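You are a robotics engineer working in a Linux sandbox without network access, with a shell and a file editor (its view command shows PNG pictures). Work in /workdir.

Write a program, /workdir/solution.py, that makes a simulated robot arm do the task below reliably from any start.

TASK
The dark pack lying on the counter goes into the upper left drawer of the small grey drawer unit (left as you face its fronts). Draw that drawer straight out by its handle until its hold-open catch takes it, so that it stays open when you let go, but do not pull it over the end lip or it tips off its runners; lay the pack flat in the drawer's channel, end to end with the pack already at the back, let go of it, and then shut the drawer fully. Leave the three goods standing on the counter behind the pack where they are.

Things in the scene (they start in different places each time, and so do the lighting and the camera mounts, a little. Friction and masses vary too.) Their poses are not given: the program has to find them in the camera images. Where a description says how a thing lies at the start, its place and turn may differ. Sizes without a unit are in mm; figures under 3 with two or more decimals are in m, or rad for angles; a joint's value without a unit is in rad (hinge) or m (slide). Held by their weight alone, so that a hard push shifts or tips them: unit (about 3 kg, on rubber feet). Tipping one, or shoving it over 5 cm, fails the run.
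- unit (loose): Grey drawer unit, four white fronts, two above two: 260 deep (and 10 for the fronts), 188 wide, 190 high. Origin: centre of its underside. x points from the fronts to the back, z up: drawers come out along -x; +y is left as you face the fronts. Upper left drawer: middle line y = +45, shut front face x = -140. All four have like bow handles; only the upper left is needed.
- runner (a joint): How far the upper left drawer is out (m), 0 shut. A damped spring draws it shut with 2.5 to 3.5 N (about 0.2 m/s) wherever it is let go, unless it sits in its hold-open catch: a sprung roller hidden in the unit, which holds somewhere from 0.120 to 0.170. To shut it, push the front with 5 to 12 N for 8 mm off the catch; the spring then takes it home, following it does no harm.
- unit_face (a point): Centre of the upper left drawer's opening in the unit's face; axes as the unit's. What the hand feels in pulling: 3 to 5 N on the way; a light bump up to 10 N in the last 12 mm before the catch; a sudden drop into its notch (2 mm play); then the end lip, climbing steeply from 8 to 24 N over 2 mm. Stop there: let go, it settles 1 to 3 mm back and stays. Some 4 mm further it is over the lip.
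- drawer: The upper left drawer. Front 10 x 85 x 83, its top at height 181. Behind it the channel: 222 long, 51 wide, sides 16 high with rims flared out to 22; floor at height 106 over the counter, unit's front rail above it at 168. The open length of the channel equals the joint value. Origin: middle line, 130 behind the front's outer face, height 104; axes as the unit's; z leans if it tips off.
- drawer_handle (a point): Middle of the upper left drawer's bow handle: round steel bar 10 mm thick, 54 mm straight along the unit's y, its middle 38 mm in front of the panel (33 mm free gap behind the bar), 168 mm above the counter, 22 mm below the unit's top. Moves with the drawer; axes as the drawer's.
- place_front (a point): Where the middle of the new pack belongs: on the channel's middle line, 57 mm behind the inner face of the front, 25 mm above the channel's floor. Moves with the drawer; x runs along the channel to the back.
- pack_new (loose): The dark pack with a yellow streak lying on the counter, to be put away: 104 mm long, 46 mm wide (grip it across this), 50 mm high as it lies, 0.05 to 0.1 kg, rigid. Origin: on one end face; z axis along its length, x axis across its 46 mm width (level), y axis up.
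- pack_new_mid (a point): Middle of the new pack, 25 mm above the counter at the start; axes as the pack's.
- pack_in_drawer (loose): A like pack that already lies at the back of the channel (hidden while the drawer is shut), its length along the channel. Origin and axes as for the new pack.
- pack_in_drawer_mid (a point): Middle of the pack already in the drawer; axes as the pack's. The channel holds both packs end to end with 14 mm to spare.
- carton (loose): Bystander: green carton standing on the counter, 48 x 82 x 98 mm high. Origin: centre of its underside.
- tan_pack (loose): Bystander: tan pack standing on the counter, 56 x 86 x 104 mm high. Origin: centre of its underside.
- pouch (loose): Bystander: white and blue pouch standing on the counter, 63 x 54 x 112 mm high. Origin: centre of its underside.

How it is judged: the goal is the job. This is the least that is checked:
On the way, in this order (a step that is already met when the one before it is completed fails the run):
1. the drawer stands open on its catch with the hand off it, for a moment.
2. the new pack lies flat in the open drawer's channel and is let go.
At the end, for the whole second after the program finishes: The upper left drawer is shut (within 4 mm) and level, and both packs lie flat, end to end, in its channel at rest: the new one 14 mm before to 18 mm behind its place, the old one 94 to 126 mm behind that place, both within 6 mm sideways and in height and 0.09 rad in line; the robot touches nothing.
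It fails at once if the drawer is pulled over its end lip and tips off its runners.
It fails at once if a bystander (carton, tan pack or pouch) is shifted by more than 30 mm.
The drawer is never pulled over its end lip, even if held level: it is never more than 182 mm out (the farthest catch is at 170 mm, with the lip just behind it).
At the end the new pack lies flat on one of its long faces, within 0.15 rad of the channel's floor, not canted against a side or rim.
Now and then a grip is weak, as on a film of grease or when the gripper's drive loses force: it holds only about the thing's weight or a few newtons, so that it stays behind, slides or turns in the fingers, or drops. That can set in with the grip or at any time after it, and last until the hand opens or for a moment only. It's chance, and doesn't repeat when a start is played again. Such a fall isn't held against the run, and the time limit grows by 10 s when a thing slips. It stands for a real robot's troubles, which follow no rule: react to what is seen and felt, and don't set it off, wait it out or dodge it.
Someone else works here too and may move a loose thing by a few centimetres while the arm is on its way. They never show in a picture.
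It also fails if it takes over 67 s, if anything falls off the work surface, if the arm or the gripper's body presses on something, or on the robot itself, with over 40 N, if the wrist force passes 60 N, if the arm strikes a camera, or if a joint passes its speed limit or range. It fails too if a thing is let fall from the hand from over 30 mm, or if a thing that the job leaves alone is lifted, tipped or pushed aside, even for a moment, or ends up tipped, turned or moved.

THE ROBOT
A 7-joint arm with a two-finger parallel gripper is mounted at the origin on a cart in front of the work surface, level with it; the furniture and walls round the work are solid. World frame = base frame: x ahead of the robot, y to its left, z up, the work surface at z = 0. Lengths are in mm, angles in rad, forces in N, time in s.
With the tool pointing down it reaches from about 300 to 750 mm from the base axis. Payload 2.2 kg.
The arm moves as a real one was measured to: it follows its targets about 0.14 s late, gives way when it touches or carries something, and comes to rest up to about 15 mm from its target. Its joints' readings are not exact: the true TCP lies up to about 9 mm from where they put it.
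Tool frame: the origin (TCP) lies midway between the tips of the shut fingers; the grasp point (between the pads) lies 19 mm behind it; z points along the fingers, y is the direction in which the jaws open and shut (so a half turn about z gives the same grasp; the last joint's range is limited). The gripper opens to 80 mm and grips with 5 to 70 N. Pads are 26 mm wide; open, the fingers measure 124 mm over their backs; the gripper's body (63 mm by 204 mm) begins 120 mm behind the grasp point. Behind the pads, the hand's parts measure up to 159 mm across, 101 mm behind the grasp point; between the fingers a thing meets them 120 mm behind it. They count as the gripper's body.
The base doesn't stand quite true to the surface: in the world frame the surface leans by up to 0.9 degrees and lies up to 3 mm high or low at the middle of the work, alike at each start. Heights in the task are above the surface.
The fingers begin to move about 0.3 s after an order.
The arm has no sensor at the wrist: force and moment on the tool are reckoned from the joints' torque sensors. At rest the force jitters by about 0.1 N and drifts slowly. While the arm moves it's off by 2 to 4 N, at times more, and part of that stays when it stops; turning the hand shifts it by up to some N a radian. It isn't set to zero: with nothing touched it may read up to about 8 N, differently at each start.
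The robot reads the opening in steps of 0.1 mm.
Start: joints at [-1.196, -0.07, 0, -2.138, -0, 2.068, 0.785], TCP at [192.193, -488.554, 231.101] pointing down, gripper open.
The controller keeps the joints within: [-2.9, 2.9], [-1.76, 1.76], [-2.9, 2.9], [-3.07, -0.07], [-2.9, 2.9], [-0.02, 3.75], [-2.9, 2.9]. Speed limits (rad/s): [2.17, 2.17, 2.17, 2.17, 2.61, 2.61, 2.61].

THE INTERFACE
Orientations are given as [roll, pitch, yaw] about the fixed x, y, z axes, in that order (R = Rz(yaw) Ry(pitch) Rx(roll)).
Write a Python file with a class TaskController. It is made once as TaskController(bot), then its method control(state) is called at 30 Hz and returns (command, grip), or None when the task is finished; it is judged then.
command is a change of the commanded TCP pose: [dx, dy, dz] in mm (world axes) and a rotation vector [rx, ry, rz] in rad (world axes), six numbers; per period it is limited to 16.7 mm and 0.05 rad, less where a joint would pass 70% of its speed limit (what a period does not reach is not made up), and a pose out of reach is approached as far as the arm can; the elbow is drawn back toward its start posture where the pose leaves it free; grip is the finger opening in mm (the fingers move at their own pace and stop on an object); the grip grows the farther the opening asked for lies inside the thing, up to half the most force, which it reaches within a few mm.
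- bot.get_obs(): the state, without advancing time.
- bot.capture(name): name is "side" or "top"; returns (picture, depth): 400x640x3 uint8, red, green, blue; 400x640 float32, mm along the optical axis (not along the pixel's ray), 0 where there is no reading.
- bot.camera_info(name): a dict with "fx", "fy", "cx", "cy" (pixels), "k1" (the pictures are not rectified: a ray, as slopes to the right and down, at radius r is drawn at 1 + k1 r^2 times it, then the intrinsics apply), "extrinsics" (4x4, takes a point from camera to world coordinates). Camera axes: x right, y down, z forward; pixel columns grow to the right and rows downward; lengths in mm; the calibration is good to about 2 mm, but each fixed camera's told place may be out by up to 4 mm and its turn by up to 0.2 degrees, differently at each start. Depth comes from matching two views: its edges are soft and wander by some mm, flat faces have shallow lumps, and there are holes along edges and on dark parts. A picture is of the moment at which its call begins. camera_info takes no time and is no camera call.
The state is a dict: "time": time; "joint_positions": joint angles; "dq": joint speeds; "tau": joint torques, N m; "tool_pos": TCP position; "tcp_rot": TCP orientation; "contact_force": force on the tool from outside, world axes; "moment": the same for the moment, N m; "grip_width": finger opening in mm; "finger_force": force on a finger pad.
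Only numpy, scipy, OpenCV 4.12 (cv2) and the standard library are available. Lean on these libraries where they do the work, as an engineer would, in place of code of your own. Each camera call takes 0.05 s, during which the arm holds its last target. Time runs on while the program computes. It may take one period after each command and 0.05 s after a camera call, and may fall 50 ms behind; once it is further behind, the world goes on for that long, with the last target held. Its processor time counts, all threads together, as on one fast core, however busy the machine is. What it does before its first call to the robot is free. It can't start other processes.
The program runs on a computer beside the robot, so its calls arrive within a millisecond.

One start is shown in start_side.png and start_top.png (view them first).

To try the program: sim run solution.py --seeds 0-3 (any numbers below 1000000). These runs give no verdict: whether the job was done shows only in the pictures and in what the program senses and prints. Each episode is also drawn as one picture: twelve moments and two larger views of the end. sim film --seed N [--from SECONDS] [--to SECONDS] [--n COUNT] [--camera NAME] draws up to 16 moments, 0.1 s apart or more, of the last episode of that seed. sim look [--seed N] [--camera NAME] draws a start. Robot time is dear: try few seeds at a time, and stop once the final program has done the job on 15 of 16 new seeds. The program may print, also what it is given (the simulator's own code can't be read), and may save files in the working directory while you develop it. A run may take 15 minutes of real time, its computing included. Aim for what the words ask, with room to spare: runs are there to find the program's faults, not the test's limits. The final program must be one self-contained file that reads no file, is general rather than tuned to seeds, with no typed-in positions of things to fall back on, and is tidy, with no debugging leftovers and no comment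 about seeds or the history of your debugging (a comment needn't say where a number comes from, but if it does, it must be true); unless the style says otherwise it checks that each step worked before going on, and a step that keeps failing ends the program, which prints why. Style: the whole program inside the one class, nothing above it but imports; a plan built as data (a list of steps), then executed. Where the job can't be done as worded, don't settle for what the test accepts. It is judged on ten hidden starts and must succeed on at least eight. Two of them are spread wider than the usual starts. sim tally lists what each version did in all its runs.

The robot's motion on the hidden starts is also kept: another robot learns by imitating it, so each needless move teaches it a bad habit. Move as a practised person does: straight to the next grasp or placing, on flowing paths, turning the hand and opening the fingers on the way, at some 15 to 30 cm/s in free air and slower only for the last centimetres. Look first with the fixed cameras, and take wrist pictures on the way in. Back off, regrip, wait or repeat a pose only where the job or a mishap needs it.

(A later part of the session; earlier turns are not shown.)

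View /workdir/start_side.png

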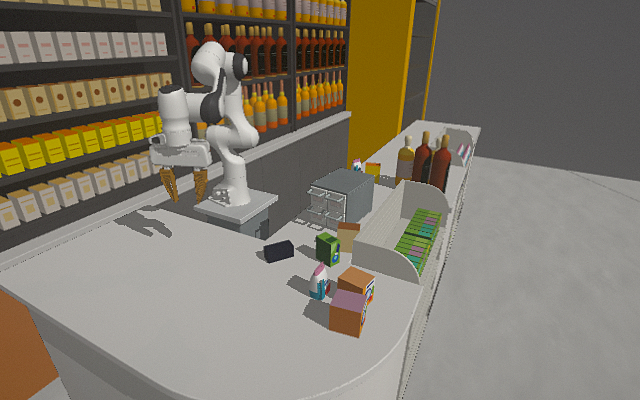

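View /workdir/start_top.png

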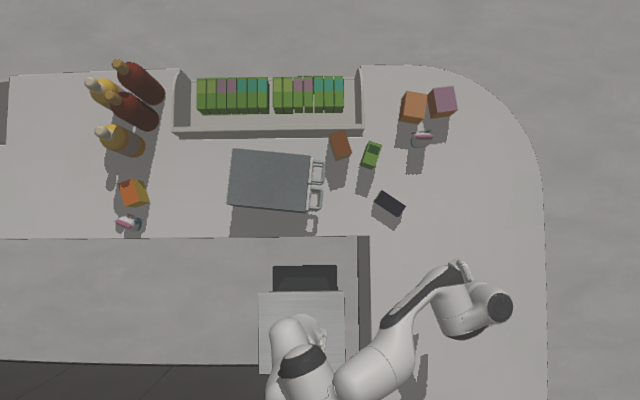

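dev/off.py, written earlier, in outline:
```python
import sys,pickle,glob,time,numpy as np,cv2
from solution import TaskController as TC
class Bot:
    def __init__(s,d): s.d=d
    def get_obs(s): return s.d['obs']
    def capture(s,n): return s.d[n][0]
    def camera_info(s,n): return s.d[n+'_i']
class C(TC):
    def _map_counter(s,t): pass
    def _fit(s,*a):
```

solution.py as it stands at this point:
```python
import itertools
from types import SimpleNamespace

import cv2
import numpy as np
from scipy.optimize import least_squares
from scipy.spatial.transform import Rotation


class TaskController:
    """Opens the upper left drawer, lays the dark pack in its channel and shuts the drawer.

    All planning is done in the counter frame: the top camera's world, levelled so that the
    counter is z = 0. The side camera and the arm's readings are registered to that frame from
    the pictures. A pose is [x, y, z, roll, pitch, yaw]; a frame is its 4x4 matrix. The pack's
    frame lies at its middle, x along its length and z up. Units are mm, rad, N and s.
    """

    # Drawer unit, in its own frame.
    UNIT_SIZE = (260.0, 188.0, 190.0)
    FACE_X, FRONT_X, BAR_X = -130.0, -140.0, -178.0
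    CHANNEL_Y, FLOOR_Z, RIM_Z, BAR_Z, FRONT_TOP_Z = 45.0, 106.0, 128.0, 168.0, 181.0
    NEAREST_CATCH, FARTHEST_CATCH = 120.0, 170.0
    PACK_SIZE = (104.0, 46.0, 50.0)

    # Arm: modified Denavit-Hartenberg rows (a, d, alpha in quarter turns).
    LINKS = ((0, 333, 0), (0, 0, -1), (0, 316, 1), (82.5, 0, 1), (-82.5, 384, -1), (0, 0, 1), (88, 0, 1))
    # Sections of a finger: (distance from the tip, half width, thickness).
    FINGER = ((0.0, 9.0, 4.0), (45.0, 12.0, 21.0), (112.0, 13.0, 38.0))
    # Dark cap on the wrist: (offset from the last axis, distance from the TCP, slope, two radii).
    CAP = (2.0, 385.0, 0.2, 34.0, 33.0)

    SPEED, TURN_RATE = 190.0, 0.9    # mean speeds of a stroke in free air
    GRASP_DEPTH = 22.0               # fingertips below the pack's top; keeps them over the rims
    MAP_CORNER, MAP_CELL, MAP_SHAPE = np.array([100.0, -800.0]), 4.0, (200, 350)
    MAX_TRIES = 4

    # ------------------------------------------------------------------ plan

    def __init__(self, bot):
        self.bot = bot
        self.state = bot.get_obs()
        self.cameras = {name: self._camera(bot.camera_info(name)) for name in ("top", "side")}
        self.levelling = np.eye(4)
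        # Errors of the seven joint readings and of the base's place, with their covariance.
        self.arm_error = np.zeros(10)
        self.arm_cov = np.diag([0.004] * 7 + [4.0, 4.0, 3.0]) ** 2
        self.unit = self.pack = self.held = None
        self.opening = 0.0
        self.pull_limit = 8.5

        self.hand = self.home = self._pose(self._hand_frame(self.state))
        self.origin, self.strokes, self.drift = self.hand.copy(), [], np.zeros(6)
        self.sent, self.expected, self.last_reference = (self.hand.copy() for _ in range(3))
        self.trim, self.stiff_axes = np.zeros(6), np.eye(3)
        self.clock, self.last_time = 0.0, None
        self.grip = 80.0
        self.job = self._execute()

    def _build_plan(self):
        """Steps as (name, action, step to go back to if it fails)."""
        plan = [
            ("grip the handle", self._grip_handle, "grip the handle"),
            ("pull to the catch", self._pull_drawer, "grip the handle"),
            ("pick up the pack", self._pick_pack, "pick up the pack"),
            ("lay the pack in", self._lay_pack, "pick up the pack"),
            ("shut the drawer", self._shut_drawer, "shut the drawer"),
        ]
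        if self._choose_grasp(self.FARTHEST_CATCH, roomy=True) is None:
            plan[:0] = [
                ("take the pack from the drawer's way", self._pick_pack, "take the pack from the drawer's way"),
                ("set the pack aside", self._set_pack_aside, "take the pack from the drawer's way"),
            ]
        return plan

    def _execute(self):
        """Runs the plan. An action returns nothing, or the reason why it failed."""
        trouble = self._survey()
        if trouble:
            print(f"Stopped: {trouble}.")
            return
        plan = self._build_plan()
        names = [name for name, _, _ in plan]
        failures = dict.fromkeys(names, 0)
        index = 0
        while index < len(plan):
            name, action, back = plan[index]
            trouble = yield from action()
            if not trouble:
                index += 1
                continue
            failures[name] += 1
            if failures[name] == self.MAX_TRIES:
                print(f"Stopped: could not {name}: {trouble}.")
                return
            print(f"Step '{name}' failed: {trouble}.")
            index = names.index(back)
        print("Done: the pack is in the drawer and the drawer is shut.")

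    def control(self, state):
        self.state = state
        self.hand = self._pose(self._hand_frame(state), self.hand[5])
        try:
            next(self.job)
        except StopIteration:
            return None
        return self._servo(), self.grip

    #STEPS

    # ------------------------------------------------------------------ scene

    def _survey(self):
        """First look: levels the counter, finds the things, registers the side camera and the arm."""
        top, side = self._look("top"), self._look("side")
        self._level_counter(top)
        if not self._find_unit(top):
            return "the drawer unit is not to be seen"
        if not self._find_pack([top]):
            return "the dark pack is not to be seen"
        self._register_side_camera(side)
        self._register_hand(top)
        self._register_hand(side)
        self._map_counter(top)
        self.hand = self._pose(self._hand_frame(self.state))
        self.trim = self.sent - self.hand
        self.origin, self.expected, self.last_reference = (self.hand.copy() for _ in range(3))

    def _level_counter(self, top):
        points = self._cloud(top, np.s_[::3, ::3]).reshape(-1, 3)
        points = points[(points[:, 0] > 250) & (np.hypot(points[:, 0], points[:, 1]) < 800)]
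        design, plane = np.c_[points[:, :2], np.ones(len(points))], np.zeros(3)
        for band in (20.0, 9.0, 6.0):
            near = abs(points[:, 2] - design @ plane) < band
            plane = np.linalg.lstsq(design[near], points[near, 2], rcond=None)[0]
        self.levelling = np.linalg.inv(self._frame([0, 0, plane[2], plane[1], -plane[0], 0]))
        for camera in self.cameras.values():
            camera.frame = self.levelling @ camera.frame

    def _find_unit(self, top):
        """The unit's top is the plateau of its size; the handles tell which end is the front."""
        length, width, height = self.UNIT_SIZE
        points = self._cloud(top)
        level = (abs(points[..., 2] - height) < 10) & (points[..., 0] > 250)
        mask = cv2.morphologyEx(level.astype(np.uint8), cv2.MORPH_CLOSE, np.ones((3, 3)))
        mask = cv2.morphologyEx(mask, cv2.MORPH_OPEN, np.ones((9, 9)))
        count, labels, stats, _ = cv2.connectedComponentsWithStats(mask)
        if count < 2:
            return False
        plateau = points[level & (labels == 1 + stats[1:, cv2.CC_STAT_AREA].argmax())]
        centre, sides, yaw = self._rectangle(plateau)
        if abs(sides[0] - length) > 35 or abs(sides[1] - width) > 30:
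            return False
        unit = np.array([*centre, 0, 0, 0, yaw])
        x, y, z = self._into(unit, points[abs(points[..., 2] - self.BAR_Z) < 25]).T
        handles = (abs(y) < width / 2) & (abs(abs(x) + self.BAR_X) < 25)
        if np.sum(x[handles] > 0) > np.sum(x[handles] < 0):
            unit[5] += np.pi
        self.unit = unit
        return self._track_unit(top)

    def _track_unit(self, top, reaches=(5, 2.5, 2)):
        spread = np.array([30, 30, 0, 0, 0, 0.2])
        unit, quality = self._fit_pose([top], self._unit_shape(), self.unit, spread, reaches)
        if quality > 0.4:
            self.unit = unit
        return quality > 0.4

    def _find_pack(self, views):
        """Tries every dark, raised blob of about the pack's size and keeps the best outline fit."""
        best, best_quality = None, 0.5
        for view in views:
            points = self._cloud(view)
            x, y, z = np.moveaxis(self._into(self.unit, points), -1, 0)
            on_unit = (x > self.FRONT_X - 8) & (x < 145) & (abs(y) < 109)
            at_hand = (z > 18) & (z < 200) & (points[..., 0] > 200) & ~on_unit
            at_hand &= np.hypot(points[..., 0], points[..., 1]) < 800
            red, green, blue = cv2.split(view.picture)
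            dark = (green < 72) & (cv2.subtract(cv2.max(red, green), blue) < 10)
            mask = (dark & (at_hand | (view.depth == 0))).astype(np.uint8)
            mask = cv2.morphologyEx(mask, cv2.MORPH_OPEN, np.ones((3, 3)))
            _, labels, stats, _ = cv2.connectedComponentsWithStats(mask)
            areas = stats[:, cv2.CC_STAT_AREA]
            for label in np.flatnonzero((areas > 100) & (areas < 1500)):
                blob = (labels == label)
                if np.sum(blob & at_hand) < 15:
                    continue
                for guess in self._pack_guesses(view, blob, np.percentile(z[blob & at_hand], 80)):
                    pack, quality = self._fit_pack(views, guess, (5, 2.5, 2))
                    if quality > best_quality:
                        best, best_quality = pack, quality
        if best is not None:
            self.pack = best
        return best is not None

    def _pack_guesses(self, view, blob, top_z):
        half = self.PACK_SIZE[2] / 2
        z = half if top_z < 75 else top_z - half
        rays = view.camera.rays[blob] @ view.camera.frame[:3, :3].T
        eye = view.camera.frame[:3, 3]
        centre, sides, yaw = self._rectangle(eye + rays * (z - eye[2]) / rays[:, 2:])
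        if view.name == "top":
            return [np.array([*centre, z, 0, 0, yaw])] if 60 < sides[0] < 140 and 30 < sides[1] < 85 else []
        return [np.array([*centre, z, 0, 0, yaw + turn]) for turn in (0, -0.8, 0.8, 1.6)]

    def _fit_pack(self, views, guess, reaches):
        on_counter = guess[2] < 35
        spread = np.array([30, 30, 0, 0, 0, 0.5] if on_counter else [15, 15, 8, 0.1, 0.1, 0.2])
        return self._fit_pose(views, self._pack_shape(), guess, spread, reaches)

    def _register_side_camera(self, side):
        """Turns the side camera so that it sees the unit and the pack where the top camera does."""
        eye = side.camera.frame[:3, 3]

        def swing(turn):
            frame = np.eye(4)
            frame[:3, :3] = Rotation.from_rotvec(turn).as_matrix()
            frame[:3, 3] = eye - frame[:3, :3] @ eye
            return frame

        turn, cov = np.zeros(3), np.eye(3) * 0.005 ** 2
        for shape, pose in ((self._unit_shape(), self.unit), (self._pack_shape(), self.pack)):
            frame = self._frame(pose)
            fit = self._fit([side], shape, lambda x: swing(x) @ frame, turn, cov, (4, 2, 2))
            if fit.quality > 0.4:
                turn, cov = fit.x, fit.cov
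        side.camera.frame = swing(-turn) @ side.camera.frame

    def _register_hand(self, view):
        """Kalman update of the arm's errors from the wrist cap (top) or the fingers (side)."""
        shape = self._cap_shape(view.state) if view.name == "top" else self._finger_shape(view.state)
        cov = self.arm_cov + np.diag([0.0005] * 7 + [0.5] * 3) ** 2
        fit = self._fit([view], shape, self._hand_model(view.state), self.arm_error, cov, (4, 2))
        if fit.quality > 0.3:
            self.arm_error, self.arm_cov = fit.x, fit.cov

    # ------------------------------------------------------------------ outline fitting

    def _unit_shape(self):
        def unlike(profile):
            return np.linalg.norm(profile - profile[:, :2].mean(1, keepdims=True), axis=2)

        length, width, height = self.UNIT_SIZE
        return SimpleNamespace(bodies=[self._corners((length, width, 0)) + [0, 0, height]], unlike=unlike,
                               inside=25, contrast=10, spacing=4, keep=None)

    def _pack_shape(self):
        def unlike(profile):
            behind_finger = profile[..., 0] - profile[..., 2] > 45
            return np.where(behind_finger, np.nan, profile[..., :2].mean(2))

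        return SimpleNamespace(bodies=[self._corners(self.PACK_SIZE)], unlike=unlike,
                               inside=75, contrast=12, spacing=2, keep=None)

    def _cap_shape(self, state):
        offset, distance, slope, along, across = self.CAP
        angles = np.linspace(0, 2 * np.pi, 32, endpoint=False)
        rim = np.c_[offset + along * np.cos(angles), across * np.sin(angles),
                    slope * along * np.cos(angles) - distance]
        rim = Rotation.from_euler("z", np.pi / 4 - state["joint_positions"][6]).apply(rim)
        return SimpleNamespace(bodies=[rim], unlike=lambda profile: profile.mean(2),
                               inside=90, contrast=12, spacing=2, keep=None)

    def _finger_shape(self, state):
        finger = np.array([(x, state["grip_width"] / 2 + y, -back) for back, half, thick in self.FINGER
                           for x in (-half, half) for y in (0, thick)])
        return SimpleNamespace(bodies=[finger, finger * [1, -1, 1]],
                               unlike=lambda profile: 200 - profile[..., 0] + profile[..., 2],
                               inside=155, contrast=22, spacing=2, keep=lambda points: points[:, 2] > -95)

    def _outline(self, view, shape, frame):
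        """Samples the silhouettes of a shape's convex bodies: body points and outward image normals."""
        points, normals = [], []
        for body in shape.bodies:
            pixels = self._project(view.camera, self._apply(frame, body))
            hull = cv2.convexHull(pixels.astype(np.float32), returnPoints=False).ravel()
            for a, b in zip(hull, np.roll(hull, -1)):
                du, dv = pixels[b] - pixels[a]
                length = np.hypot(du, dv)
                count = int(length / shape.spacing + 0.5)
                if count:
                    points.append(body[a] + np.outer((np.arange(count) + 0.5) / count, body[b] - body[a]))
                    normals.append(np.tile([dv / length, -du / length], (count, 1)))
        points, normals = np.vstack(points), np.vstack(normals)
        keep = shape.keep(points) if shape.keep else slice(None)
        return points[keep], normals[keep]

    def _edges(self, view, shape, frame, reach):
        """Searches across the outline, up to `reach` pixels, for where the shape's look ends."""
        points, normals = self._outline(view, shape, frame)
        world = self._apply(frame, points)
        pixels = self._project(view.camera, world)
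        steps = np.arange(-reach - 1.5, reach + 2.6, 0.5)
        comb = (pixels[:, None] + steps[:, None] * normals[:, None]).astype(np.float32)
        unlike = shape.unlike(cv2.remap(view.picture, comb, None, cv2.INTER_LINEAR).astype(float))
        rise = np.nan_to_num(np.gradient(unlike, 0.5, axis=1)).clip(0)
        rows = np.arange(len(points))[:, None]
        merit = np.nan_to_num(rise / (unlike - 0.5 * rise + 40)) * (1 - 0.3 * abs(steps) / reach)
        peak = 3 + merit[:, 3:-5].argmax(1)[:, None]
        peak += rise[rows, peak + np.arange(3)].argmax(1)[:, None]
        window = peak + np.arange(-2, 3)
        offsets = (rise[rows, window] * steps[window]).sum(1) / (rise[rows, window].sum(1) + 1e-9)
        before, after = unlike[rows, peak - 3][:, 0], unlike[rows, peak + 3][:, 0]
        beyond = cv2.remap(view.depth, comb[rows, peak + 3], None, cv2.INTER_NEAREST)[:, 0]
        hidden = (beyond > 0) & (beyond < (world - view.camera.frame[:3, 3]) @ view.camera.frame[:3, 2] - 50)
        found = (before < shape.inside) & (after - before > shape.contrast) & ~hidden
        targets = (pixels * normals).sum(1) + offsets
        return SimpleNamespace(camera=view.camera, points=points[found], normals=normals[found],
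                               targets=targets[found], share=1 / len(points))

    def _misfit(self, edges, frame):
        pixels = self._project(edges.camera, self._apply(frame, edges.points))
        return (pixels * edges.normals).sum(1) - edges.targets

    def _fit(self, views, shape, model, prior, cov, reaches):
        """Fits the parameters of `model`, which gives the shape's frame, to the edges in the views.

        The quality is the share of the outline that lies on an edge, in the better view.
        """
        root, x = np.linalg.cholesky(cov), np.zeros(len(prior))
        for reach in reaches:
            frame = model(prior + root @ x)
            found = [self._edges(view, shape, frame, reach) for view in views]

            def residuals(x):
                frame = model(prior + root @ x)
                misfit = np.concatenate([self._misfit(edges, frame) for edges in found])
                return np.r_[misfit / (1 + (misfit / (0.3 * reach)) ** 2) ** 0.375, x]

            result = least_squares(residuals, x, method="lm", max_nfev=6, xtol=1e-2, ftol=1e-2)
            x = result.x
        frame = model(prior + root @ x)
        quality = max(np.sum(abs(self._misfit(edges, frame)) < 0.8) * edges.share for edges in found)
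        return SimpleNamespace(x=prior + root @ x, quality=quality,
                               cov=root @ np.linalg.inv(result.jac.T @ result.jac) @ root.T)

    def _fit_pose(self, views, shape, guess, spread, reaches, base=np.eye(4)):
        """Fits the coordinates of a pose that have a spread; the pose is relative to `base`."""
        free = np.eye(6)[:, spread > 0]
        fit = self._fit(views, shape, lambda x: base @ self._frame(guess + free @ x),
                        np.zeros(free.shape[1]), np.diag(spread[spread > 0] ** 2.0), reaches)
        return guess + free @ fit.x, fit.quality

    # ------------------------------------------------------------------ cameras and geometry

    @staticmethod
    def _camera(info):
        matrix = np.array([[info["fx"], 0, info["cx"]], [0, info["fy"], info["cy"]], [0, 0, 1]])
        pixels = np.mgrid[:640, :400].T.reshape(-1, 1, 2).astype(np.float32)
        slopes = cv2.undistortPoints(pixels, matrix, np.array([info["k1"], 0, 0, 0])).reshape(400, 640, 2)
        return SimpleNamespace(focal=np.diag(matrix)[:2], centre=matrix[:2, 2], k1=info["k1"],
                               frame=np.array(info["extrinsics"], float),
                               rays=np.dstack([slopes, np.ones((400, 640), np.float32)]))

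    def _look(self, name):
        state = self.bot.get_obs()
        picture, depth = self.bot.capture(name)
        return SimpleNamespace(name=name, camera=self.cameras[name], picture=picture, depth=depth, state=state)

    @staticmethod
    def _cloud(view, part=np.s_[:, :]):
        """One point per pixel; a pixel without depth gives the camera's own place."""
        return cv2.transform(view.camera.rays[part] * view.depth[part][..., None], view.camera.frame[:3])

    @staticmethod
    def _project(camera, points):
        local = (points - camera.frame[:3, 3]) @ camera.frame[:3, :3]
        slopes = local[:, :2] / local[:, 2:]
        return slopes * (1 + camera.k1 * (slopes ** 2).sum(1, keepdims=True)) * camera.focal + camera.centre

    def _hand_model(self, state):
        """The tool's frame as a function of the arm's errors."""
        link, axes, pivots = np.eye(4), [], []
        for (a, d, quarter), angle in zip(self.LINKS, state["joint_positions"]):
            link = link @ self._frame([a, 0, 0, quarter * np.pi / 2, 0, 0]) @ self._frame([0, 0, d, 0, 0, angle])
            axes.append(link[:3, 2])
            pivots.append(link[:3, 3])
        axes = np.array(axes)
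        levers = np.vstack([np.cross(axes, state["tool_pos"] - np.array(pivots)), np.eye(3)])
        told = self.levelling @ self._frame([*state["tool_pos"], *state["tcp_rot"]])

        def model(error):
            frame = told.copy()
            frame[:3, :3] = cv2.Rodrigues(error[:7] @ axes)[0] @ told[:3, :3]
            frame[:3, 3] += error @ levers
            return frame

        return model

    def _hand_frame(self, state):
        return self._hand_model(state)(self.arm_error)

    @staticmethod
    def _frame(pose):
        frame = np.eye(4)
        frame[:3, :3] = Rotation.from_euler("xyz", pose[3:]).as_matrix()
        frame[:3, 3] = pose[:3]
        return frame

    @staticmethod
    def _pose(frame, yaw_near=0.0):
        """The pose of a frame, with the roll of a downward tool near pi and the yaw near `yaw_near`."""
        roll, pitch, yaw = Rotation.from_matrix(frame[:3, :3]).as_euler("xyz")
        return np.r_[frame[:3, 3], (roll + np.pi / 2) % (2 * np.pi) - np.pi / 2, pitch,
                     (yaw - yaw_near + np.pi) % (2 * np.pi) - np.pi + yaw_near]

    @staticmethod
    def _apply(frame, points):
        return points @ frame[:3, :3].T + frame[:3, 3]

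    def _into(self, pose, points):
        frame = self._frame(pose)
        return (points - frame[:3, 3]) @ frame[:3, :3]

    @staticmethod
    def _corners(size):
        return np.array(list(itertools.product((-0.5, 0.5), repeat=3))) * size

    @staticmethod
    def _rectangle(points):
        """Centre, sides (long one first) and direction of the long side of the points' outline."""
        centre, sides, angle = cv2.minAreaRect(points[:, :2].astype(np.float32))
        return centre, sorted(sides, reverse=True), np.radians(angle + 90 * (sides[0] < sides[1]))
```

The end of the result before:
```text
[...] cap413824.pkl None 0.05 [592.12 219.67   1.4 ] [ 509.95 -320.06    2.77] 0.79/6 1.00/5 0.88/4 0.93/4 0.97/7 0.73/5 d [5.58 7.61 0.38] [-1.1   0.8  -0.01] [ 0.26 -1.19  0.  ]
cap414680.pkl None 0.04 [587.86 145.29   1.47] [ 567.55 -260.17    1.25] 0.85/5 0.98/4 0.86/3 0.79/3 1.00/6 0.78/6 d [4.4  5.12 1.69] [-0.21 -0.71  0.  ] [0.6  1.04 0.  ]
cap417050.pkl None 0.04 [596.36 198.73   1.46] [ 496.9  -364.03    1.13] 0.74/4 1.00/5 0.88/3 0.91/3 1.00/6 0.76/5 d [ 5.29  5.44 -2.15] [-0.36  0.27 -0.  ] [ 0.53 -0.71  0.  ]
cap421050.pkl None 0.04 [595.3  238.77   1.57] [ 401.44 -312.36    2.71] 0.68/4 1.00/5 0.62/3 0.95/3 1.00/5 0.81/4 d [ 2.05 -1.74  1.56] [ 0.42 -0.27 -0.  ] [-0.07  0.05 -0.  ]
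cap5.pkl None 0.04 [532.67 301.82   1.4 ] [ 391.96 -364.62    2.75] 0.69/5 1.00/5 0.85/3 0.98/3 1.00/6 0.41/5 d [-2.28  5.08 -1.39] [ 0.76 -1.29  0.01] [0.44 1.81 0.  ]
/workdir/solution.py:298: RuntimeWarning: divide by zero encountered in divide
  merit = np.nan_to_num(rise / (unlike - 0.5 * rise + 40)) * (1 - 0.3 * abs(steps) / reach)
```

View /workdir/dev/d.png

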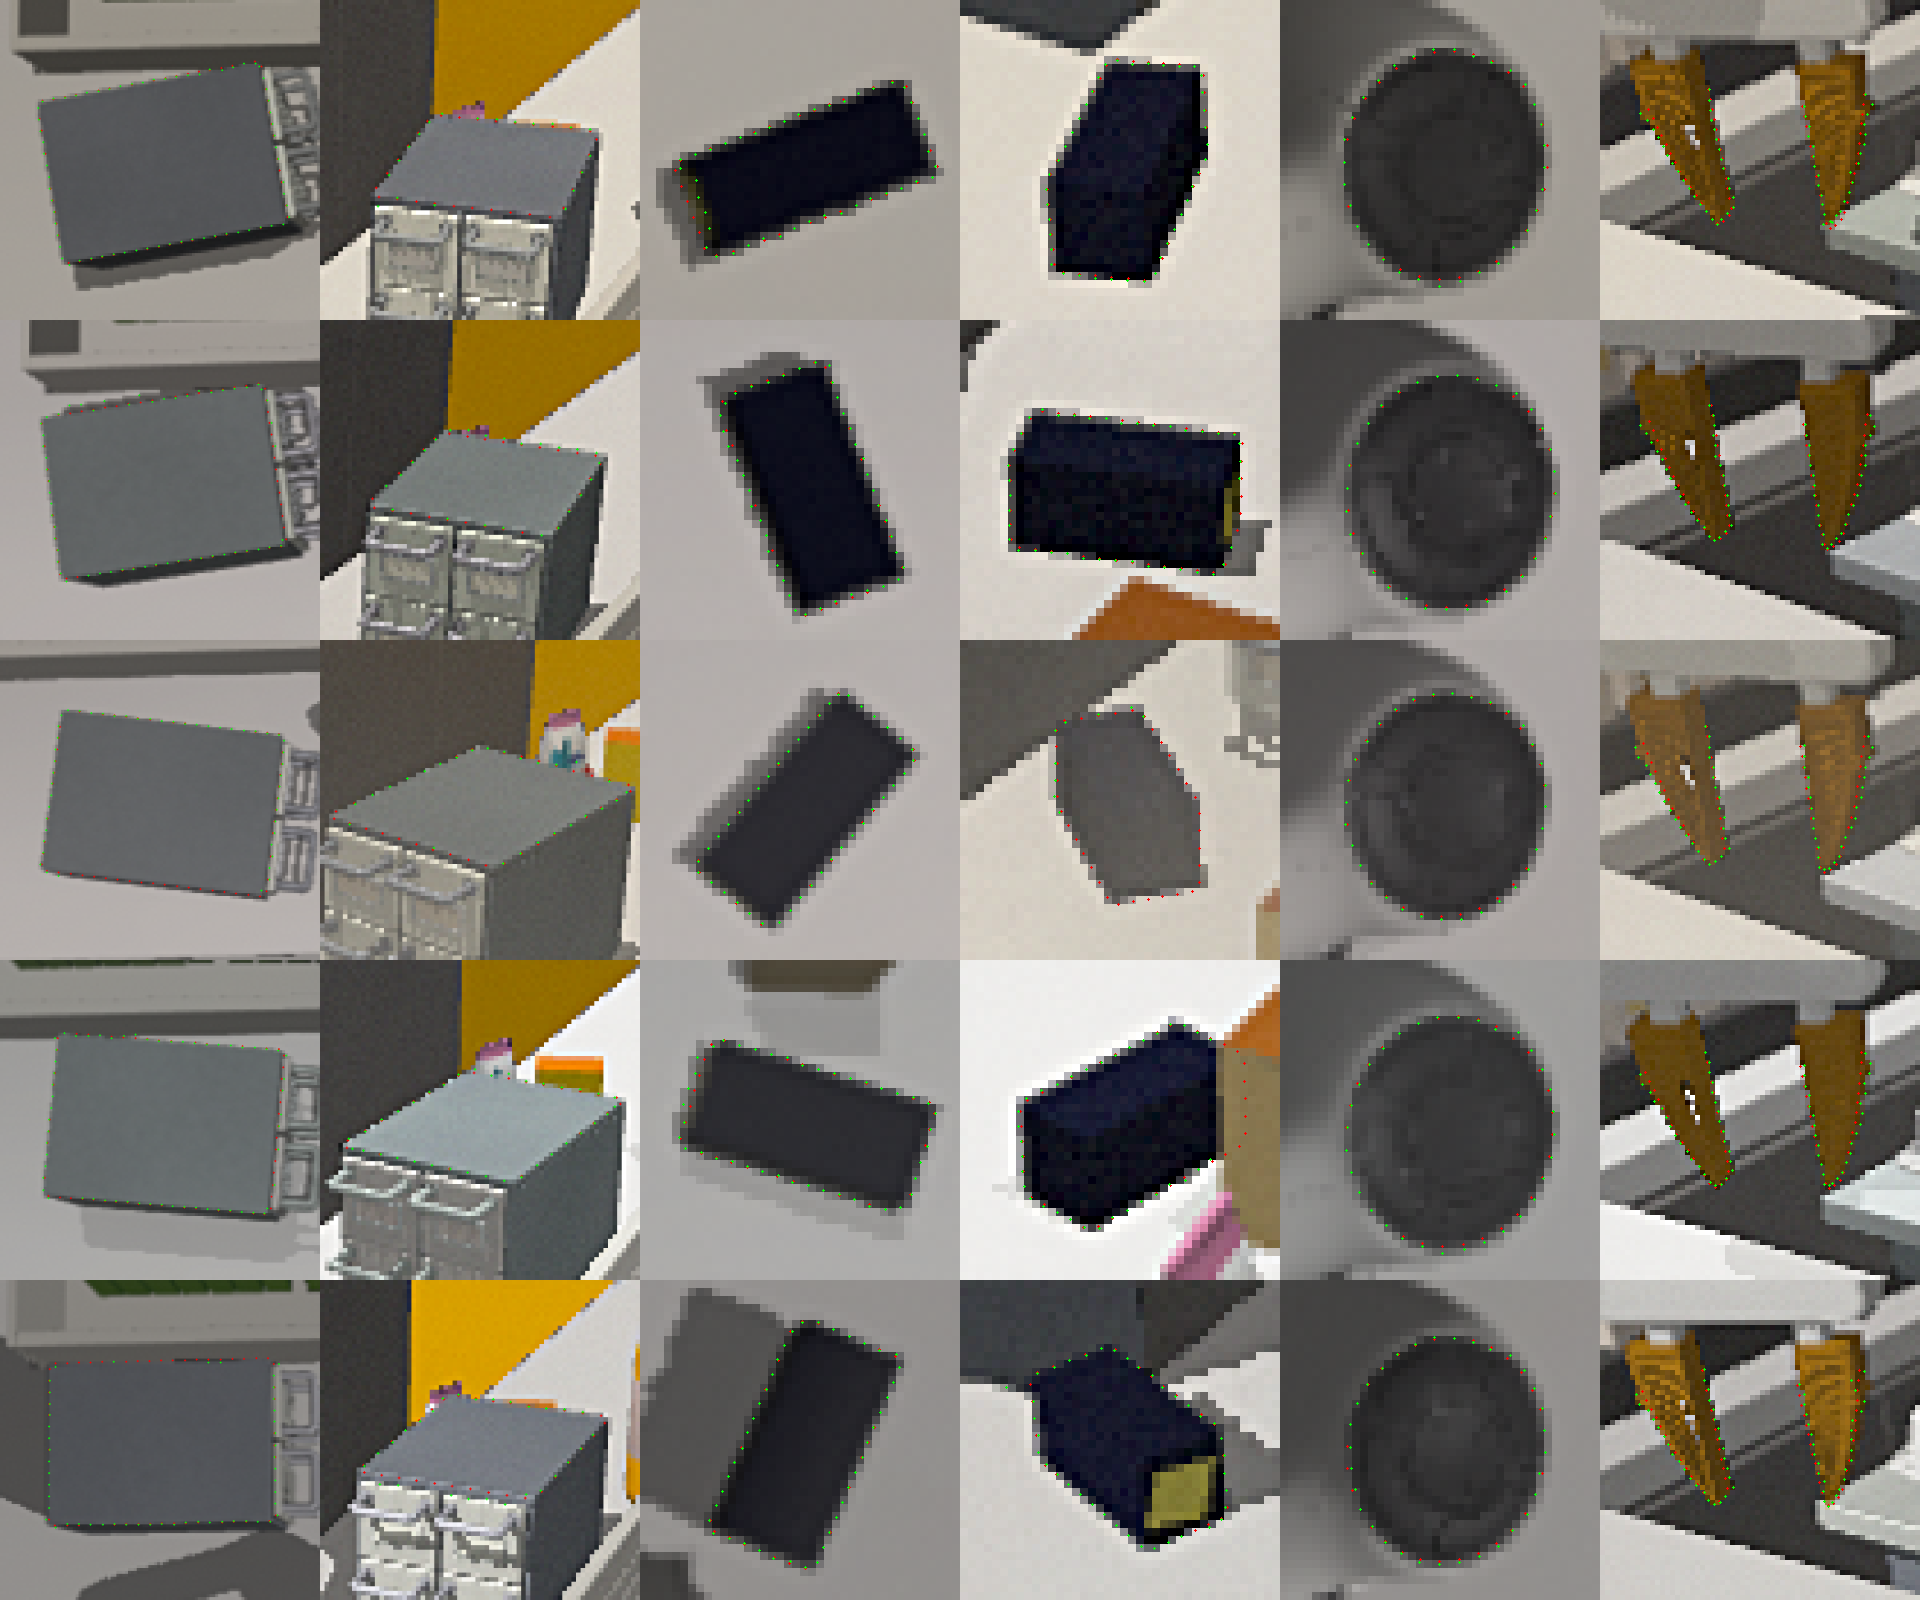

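```bash
cd /workdir; python3 - <<'E'
s=open('solution.py').read()
def rep(a,b):
    global s
    assert s.count(a)==1,a
    s=s.replace(a,b)
rep('''        self._register_side_camera(side)
''','''        self._learn_pack_shade(side)
        self._register_side_camera(side)
''')
rep('''        points = points[(points[:, 0] > 250) & (np.hypot(points[:, 0], points[:, 1]) < 800)]
''','''        shades = top.picture[::3, ::3, 1].ravel()
        in_reach = (points[:, 0] > 250) & (np.hypot(points[:, 0], points[:, 1]) < 800)
        points, shades = points[in_reach], shades[in_reach]
''')
rep('''        self.levelling = np.linalg.inv(''','''        top.camera.dark = 0.55 * np.median(shades[near])
        self.levelling = np.linalg.inv(''')
rep('''    def _register_side_camera(self, side):
        """Turns the side camera so that it sees the unit and the pack where the top camera does."""
        eye = side.camera.frame[:3, 3]

        def swing(turn):
            frame = np.eye(4)
            frame[:3, :3] = Rotation.from_rotvec(turn).as_matrix()
            frame[:3, 3] = eye - frame[:3, :3] @ eye
            return frame

        turn, cov = np.zeros(3), np.eye(3) * 0.005 ** 2
''','''    def _learn_pack_shade(self, view):
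        """Sets what counts as dark in this camera from how the pack looks in it."""
        inside = self._apply(self._frame(self.pack), self._corners(self.PACK_SIZE) / 3)
        u, v = self._project(view.camera, inside).round().astype(int).T
        view.camera.dark = max(75, np.percentile(view.picture[v, u, 1], 30) + 35)

    def _register_side_camera(self, side):
        """Moves the side camera so that it sees the unit and the pack where the top camera does."""
        eye = side.camera.frame
        to_eye = np.linalg.inv(eye)

        def swing(error):
            return eye @ self._frame(error) @ to_eye

        error, cov = np.zeros(6), np.diag([4.0] * 3 + [0.003] * 3) ** 2
''')
rep("frame, turn, cov, (4, 2, 2))","frame, error, cov, (4, 2, 2))")
rep("turn, cov = fit.x, fit.cov","error, cov = fit.x, fit.cov")
rep("swing(-turn) @ side.camera.frame","np.linalg.inv(swing(error)) @ eye")
rep("(green < 72)","(green < view.camera.dark)")
rep('''            behind_finger = profile[..., 0] - profile[..., 2] > 45
            return np.where(behind_finger, np.nan,''','''            label_or_finger = profile[..., 0] - profile[..., 2] > 0.22 * (profile[..., 0] + 20)
            return np.where(label_or_finger, np.nan,''')
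rep("inside=75, contrast=12","inside=None, contrast=12")
rep("inside=90, contrast=12","inside=110, contrast=12")
rep("(before < shape.inside)","(before < (shape.inside or view.camera.dark))")
rep("(unlike - 0.5 * rise + 40)","((unlike - 0.5 * rise).clip(0) + 40)")
rep('k1=info["k1"],\n','k1=info["k1"], dark=None,\n')
open('solution.py','w').write(s)
E
cd dev; cat > cal.py <<'E'
from off import *
from types import SimpleNamespace as NS
from scipy.optimize import least_squares
eps=[]
def ep(ds):
    c=C(Bot(ds[0]));assert c._survey() is None;V=[]
    for d in ds:
        for n in('top','side'):
            if n in d: V.append(NS(name=n,camera=c.cameras[n],picture=d[n][0][0],depth=d[n][0][1],state=d['obs']))
    eps.append((c,V))
for f in sorted(glob.glob('cap*.pkl')): ep([pickle.load(open(f,'rb'))])
for f in glob.glob('e1_*.pkl'): ep(pickle.load(open(f,'rb'))[1])
for f in glob.glob('run_*.pkl'):
    v=pickle.load(open(f,'rb'))['views'];ep([{**v[0],**v[1]}]+v[2:])
def setp(p):
    C.CAP=tuple(p[:5]);C.FINGER=((p[11],p[5],p[6]),(45,p[7],p[8]),(112,p[9],p[10]))
F=TC.FINGER
p=np.array([*TC.CAP,*F[0][1:],*F[1][1:],*F[2][1:],F[0][0]]);p0=p.copy()
sp=np.array([5,5,.1,5,5,5,5,5,5,5,5,1.]);sx=np.array([.004]*7+[4,4,3])
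X=[c.arm_error.copy() for c,_ in eps]
shape=lambda c,v:c._cap_shape(v.state) if v.name=='top' else c._finger_shape(v.state)
for it in range(6):
    H=np.diag(1/sp**2);g=(p0-p)/sp**2;back=[];rms={'top':[],'side':[]}
    for (c,V),x in zip(eps,X):
        A=[];B=[];r=[]
        for v in V:
            setp(p);M=c._hand_model(v.state);Fr=M(x);sh=shape(c,v);e=c._edges(v,sh,Fr,3 if it<2 else 2)
            if len(e.points)<8: continue
            m=c._misfit(e,Fr);w=1/np.sqrt(1+(m/.6)**2);rms[v.name]+=list(m)
            B.append(np.array([(c._misfit(e,M(x+np.eye(10)[i]*sx*.01))-m)/(.01*sx[i]) for i in range(10)]).T*w[:,None])
            b0=np.vstack(sh.bodies);a=[]
            from scipy.spatial.distance import cdist
            # weights: the vertex pair whose segment holds each point
            I,J=np.triu_indices(len(b0),1);D=b0[J]-b0[I];t=(((e.points[:,None]-b0[I])*D).sum(2)/(D*D).sum(1).clip(1e-9)).clip(0,1)
            k=np.linalg.norm(b0[I]+t[...,None]*D-e.points[:,None],axis=2).argmin(1);t=t[np.arange(len(k)),k][:,None]
            for i in range(12):
                setp(p+np.eye(12)[i]*.01);b=np.vstack(shape(c,v).bodies);e2=NS(**vars(e));e2.points=b[I[k]]*(1-t)+b[J[k]]*t
                a.append((c._misfit(e2,Fr)-m)/.01)
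            A.append(np.array(a).T*w[:,None]);r.append(m*w)
        A,B,r=np.vstack(A),np.vstack(B),np.concatenate(r)
        Hx=np.linalg.inv(B.T@B+np.diag(1/sx**2));gx=-B.T@r-x/sx**2;AB=A.T@B
        H+=A.T@A-AB@Hx@AB.T;g+=-A.T@r-AB@Hx@gx;back.append((Hx,gx,AB))
    dp=np.linalg.solve(H,g);p=p+dp
    X=[x+Hx@(gx-AB.T@dp) for x,(Hx,gx,AB) in zip(X,back)]
    print(p,[np.median(np.abs(v)).round(3) for v in rms.values()])
print(np.sqrt(np.diag(np.linalg.inv(H))))
X=np.array(X)*([1000]*7+[1]*3);print(X.mean(0),X.std(0));print(X[22:])
E
OMP_NUM_THREADS=1 python3 off.py | cut -c1-220;  OMP_NUM_THREADS=1 python3 cal.py
```

```text
cap0.pkl None 0.07 [539.   203.46   1.59] [ 417.6  -395.66    2.27] 0.77/9 0.95/8 0.81/7 1.00/6 0.97/6 0.78/6 d [4.62 1.2  1.92] [-0.29  0.42 -0.  ] [ 0.29 -1.17 -0.  ]
cap1.pkl None 0.07 [571.63 283.31   1.41] [ 437.34 -382.65    2.77] 0.77/8 1.00/7 0.85/8 1.00/8 1.00/7 0.80/6 d [ 4.91  4.55 -4.92] [ 0.2   0.02 -0.01] [-2.39 -1.22  0.01]
cap2.pkl None 0.07 [577.39 251.72   1.73] [ 448.8  -354.91    1.91] 0.96/7 0.86/11 0.63/8 1.00/7 0.97/9 0.78/6 d [ 0.48  7.23 -1.66] [-0.14 -0.41 -0.  ] [ 1.9   0.85 -0.  ]
cap3.pkl None 0.07 [548.14 158.9    1.37] [ 460.83 -358.57    0.25] 0.58/7 1.00/6 0.83/8 0.91/7 1.00/9 0.75/9 d [ 4.23  4.39 -4.46] [-0.37  0.67 -0.  ] [-0.33 -1.07  0.  ]
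cap385054.pkl None 0.06 [474.93 332.1    1.4 ] [ 341.07 -338.6     1.9 ] 0.76/6 0.98/6 0.88/6 0.82/6 0.97/7 0.83/5 d [ 4.42  8.51 -3.73] [-0.67 -1.41  0.01] [ 2.02  2.25 -0.  ]
cap387422.pkl None 0.07 [531.45 158.12   1.66] [ 482.43 -277.5     0.58] 0.83/6 1.00/7 0.75/10 0.98/10 1.00/9 0.47/6 d [ 6.4   5.12 -2.45] [-0.06 -0.02  0.  ] [-0.78 -1.54  0.  ]
cap389937.pkl None 0.07 [538.84 239.64   1.67] [ 411.1  -354.64    1.47] 0.82/7 1.00/7 0.84/8 0.93/6 1.00/7 0.58/6 d [ 0.92  1.17 -0.43] [-0.13  0.05 -0.01] [ 0.49 -0.47  0.  ]
cap390060.pkl None 0.06 [583.78 257.73   1.5 ] [ 428.44 -267.68    2.05] 0.71/6 1.00/7 0.79/6 0.97/6 0.97/6 0.80/6 d [ 0.8   0.29 -0.79] [ 0.4  -0.14 -0.  ] [-0.64 -0.8  -0.  ]
cap390847.pkl None 0.07 [573.65 260.81   1.7 ] [ 524.58 -248.95    0.33] 0.73/8 1.00/6 0.20/7 0.77/6 0.88/6 0.97/7 0.85/6 d [ 2.04  6.11 -0.76] [-0.04 -0.72  0.  ] [ 0.59  2.61 -0.01]
cap392818.pkl None 0.06 [490.65  91.06   1.38] [ 458.66 -351.96    2.26] 0.68/6 1.00/6 0.66/7 0.95/6 0.97/6 0.71/6 d [-2.45  0.67 -2.61] [ 0.21 -0.21  0.01] [1.37 0.74 0.02]
cap393205.pkl None 0.05 [550.09 158.54   1.39] [ 554.41 -363.89    3.09] 0.79/6 1.00/6 0.86/5 0.76/5 0.97/6 0.81/5 d [ 2.09  4.27 -2.53] [-0.84  0.56  0.  ] [ 0.44 -1.45  0.  ]
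cap395149.pkl None 0.06 [581.84 291.6    1.4 ] [ 431.1  -327.74    3.17] 0.53/5 0.90/6 0.76/6 1.00/7 0.94/8 0.81/7 d [ 4.68  8.07 -5.78] [-0.38 -0.14  0.02] [ 0.76  1.28 -0.  ]
cap396799.pkl None 0.06 [530.35 160.01   1.44] [ 425.98 -438.92    0.71] 0.80/6 0.98/6 0.82/6 1.00/6 1.00/7 0.71/6 d [ 2.2   7.7  -1.85] [ 0.01 -0.01  0.  ] [-0.95 -1.57 -0.  ]
cap399788.pkl None 0.06 [547.1  143.45   1.51] [ 502.6  -381.13    0.16] 0.80/6 1.00/5 0.82/6 0.85/5 1.00/5 0.80/5 d [5.43 2.75 3.6 ] [ 0.23  0.1  -0.  ] [ 0.08 -0.98  0.  ]
cap4.pkl None 0.06 [504.04 162.23   1.37] [ 369.65 -369.15    0.37] 0.82/6 1.00/6 0.77/6 0.87/5 1.00/7 0.81/5 d [ 1.34  4.23 -2.64] [ 0.34 -0.26 -0.  ] [-0.31  0.89  0.  ]
cap403622.pkl None 0.06 [537.09  95.91   1.43] [ 450.58 -169.01    2.42] 0.71/6 1.00/6 0.62/6 0.94/6 1.00/8 0.68/7 d [ 3.59  5.68 -1.18] [-0.87  0.91  0.01] [-0.06 -0.96 -0.  ]
cap412605.pkl None 0.08 [524.74 215.3    1.51] [ 425.83 -197.72    1.42] 0.82/11 1.00/8 0.78/9 0.97/6 0.97/7 0.83/6 d [-1.32  4.1  -3.33] [-0.08  0.2  -0.  ] [-0.19 -0.94 -0.01]
cap413824.pkl None 0.07 [592.12 219.67   1.4 ] [ 509.91 -320.03    2.77] 0.79/7 1.00/6 0.82/7 0.95/6 0.97/7 0.76/6 d [5.53 7.36 1.05] [-1.35  0.89 -0.  ] [ 0.52 -1.79  0.  ]
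cap414680.pkl None 0.08 [587.86 145.29   1.47] [ 567.55 -260.19    1.25] 0.85/6 1.00/8 0.83/8 0.79/6 1.00/8 0.81/8 d [4.6  5.34 2.06] [-0.27 -0.44  0.  ] [0.58 0.57 0.  ]
cap417050.pkl None 0.07 [596.36 198.68   1.46] [ 496.88 -364.07    1.13] 0.74/6 1.00/6 0.85/8 0.87/7 1.00/8 0.76/8 d [ 5.34  5.44 -1.62] [-0.54  0.35 -0.  ] [ 0.93 -1.26  0.  ]
cap421050.pkl None 0.07 [595.29 238.77   1.57] [ 401.41 -312.33    2.71] 0.68/7 1.00/7 0.62/7 0.82/6 1.00/7 0.80/6 d [ 2.04 -1.75  1.48] [ 0.51 -0.35 -0.  ] [-0.07 -0.63 -0.  ]
cap5.pkl None 0.07 [532.67 301.82   1.4 ] [ 391.99 -364.63    2.75] 0.69/9 1.00/6 0.85/7 1.00/7 1.00/8 0.47/7 d [-2.45  4.89 -1.7 ] [ 0.9  -0.96  0.01] [-0.6   1.08  0.  ]
[ -0.08 388.48   0.22  34.25  33.3   11.54   2.32  11.67  23.41  12.03  43.08   0.22] [np.float64(0.277), np.float64(0.468)]
[ -0.43 389.39   0.22  34.28  33.38  12.12   1.7   13.36  23.07  11.05  44.14   0.09] [np.float64(0.137), np.float64(0.258)]
[ -0.51 389.57   0.22  34.29  33.38  12.93   1.23  11.69  24.19  11.84  44.15   0.04] [np.float64(0.122), np.float64(0.213)]
[ -0.49 389.68   0.22  34.28  33.38  12.55   1.44  13.11  23.44  10.88  44.89   0.07] [np.float64(0.125), np.float64(0.208)]
[ -0.53 389.69   0.22  34.28  33.38  13.05   1.2   11.65  24.23  11.74  44.62   0.05] [np.float64(0.122), np.float64(0.202)]
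[ -0.5  389.72   0.22  34.28  33.38  12.57   1.44  13.09  23.43  10.86  45.11   0.05] [np.float64(0.12), np.float64(0.202)]
[0.83 1.25 0.02 0.2  0.14 0.46 0.57 0.81 0.65 0.61 0.79 0.68]
[ 2.01  0.24  1.86 -1.15  1.16 -0.84 -0.19  2.4   2.39 -0.04] [0.92 1.19 0.79 1.45 1.99 1.3  0.24 1.68 2.39 2.11]
[[ 3.43 -2.91  1.3  -6.14  2.58 -5.02  0.52  2.64 -2.43  4.15]
 [ 3.21  1.16  2.82 -2.67  4.74 -2.15  0.05  3.72  0.74 -2.39]]
```

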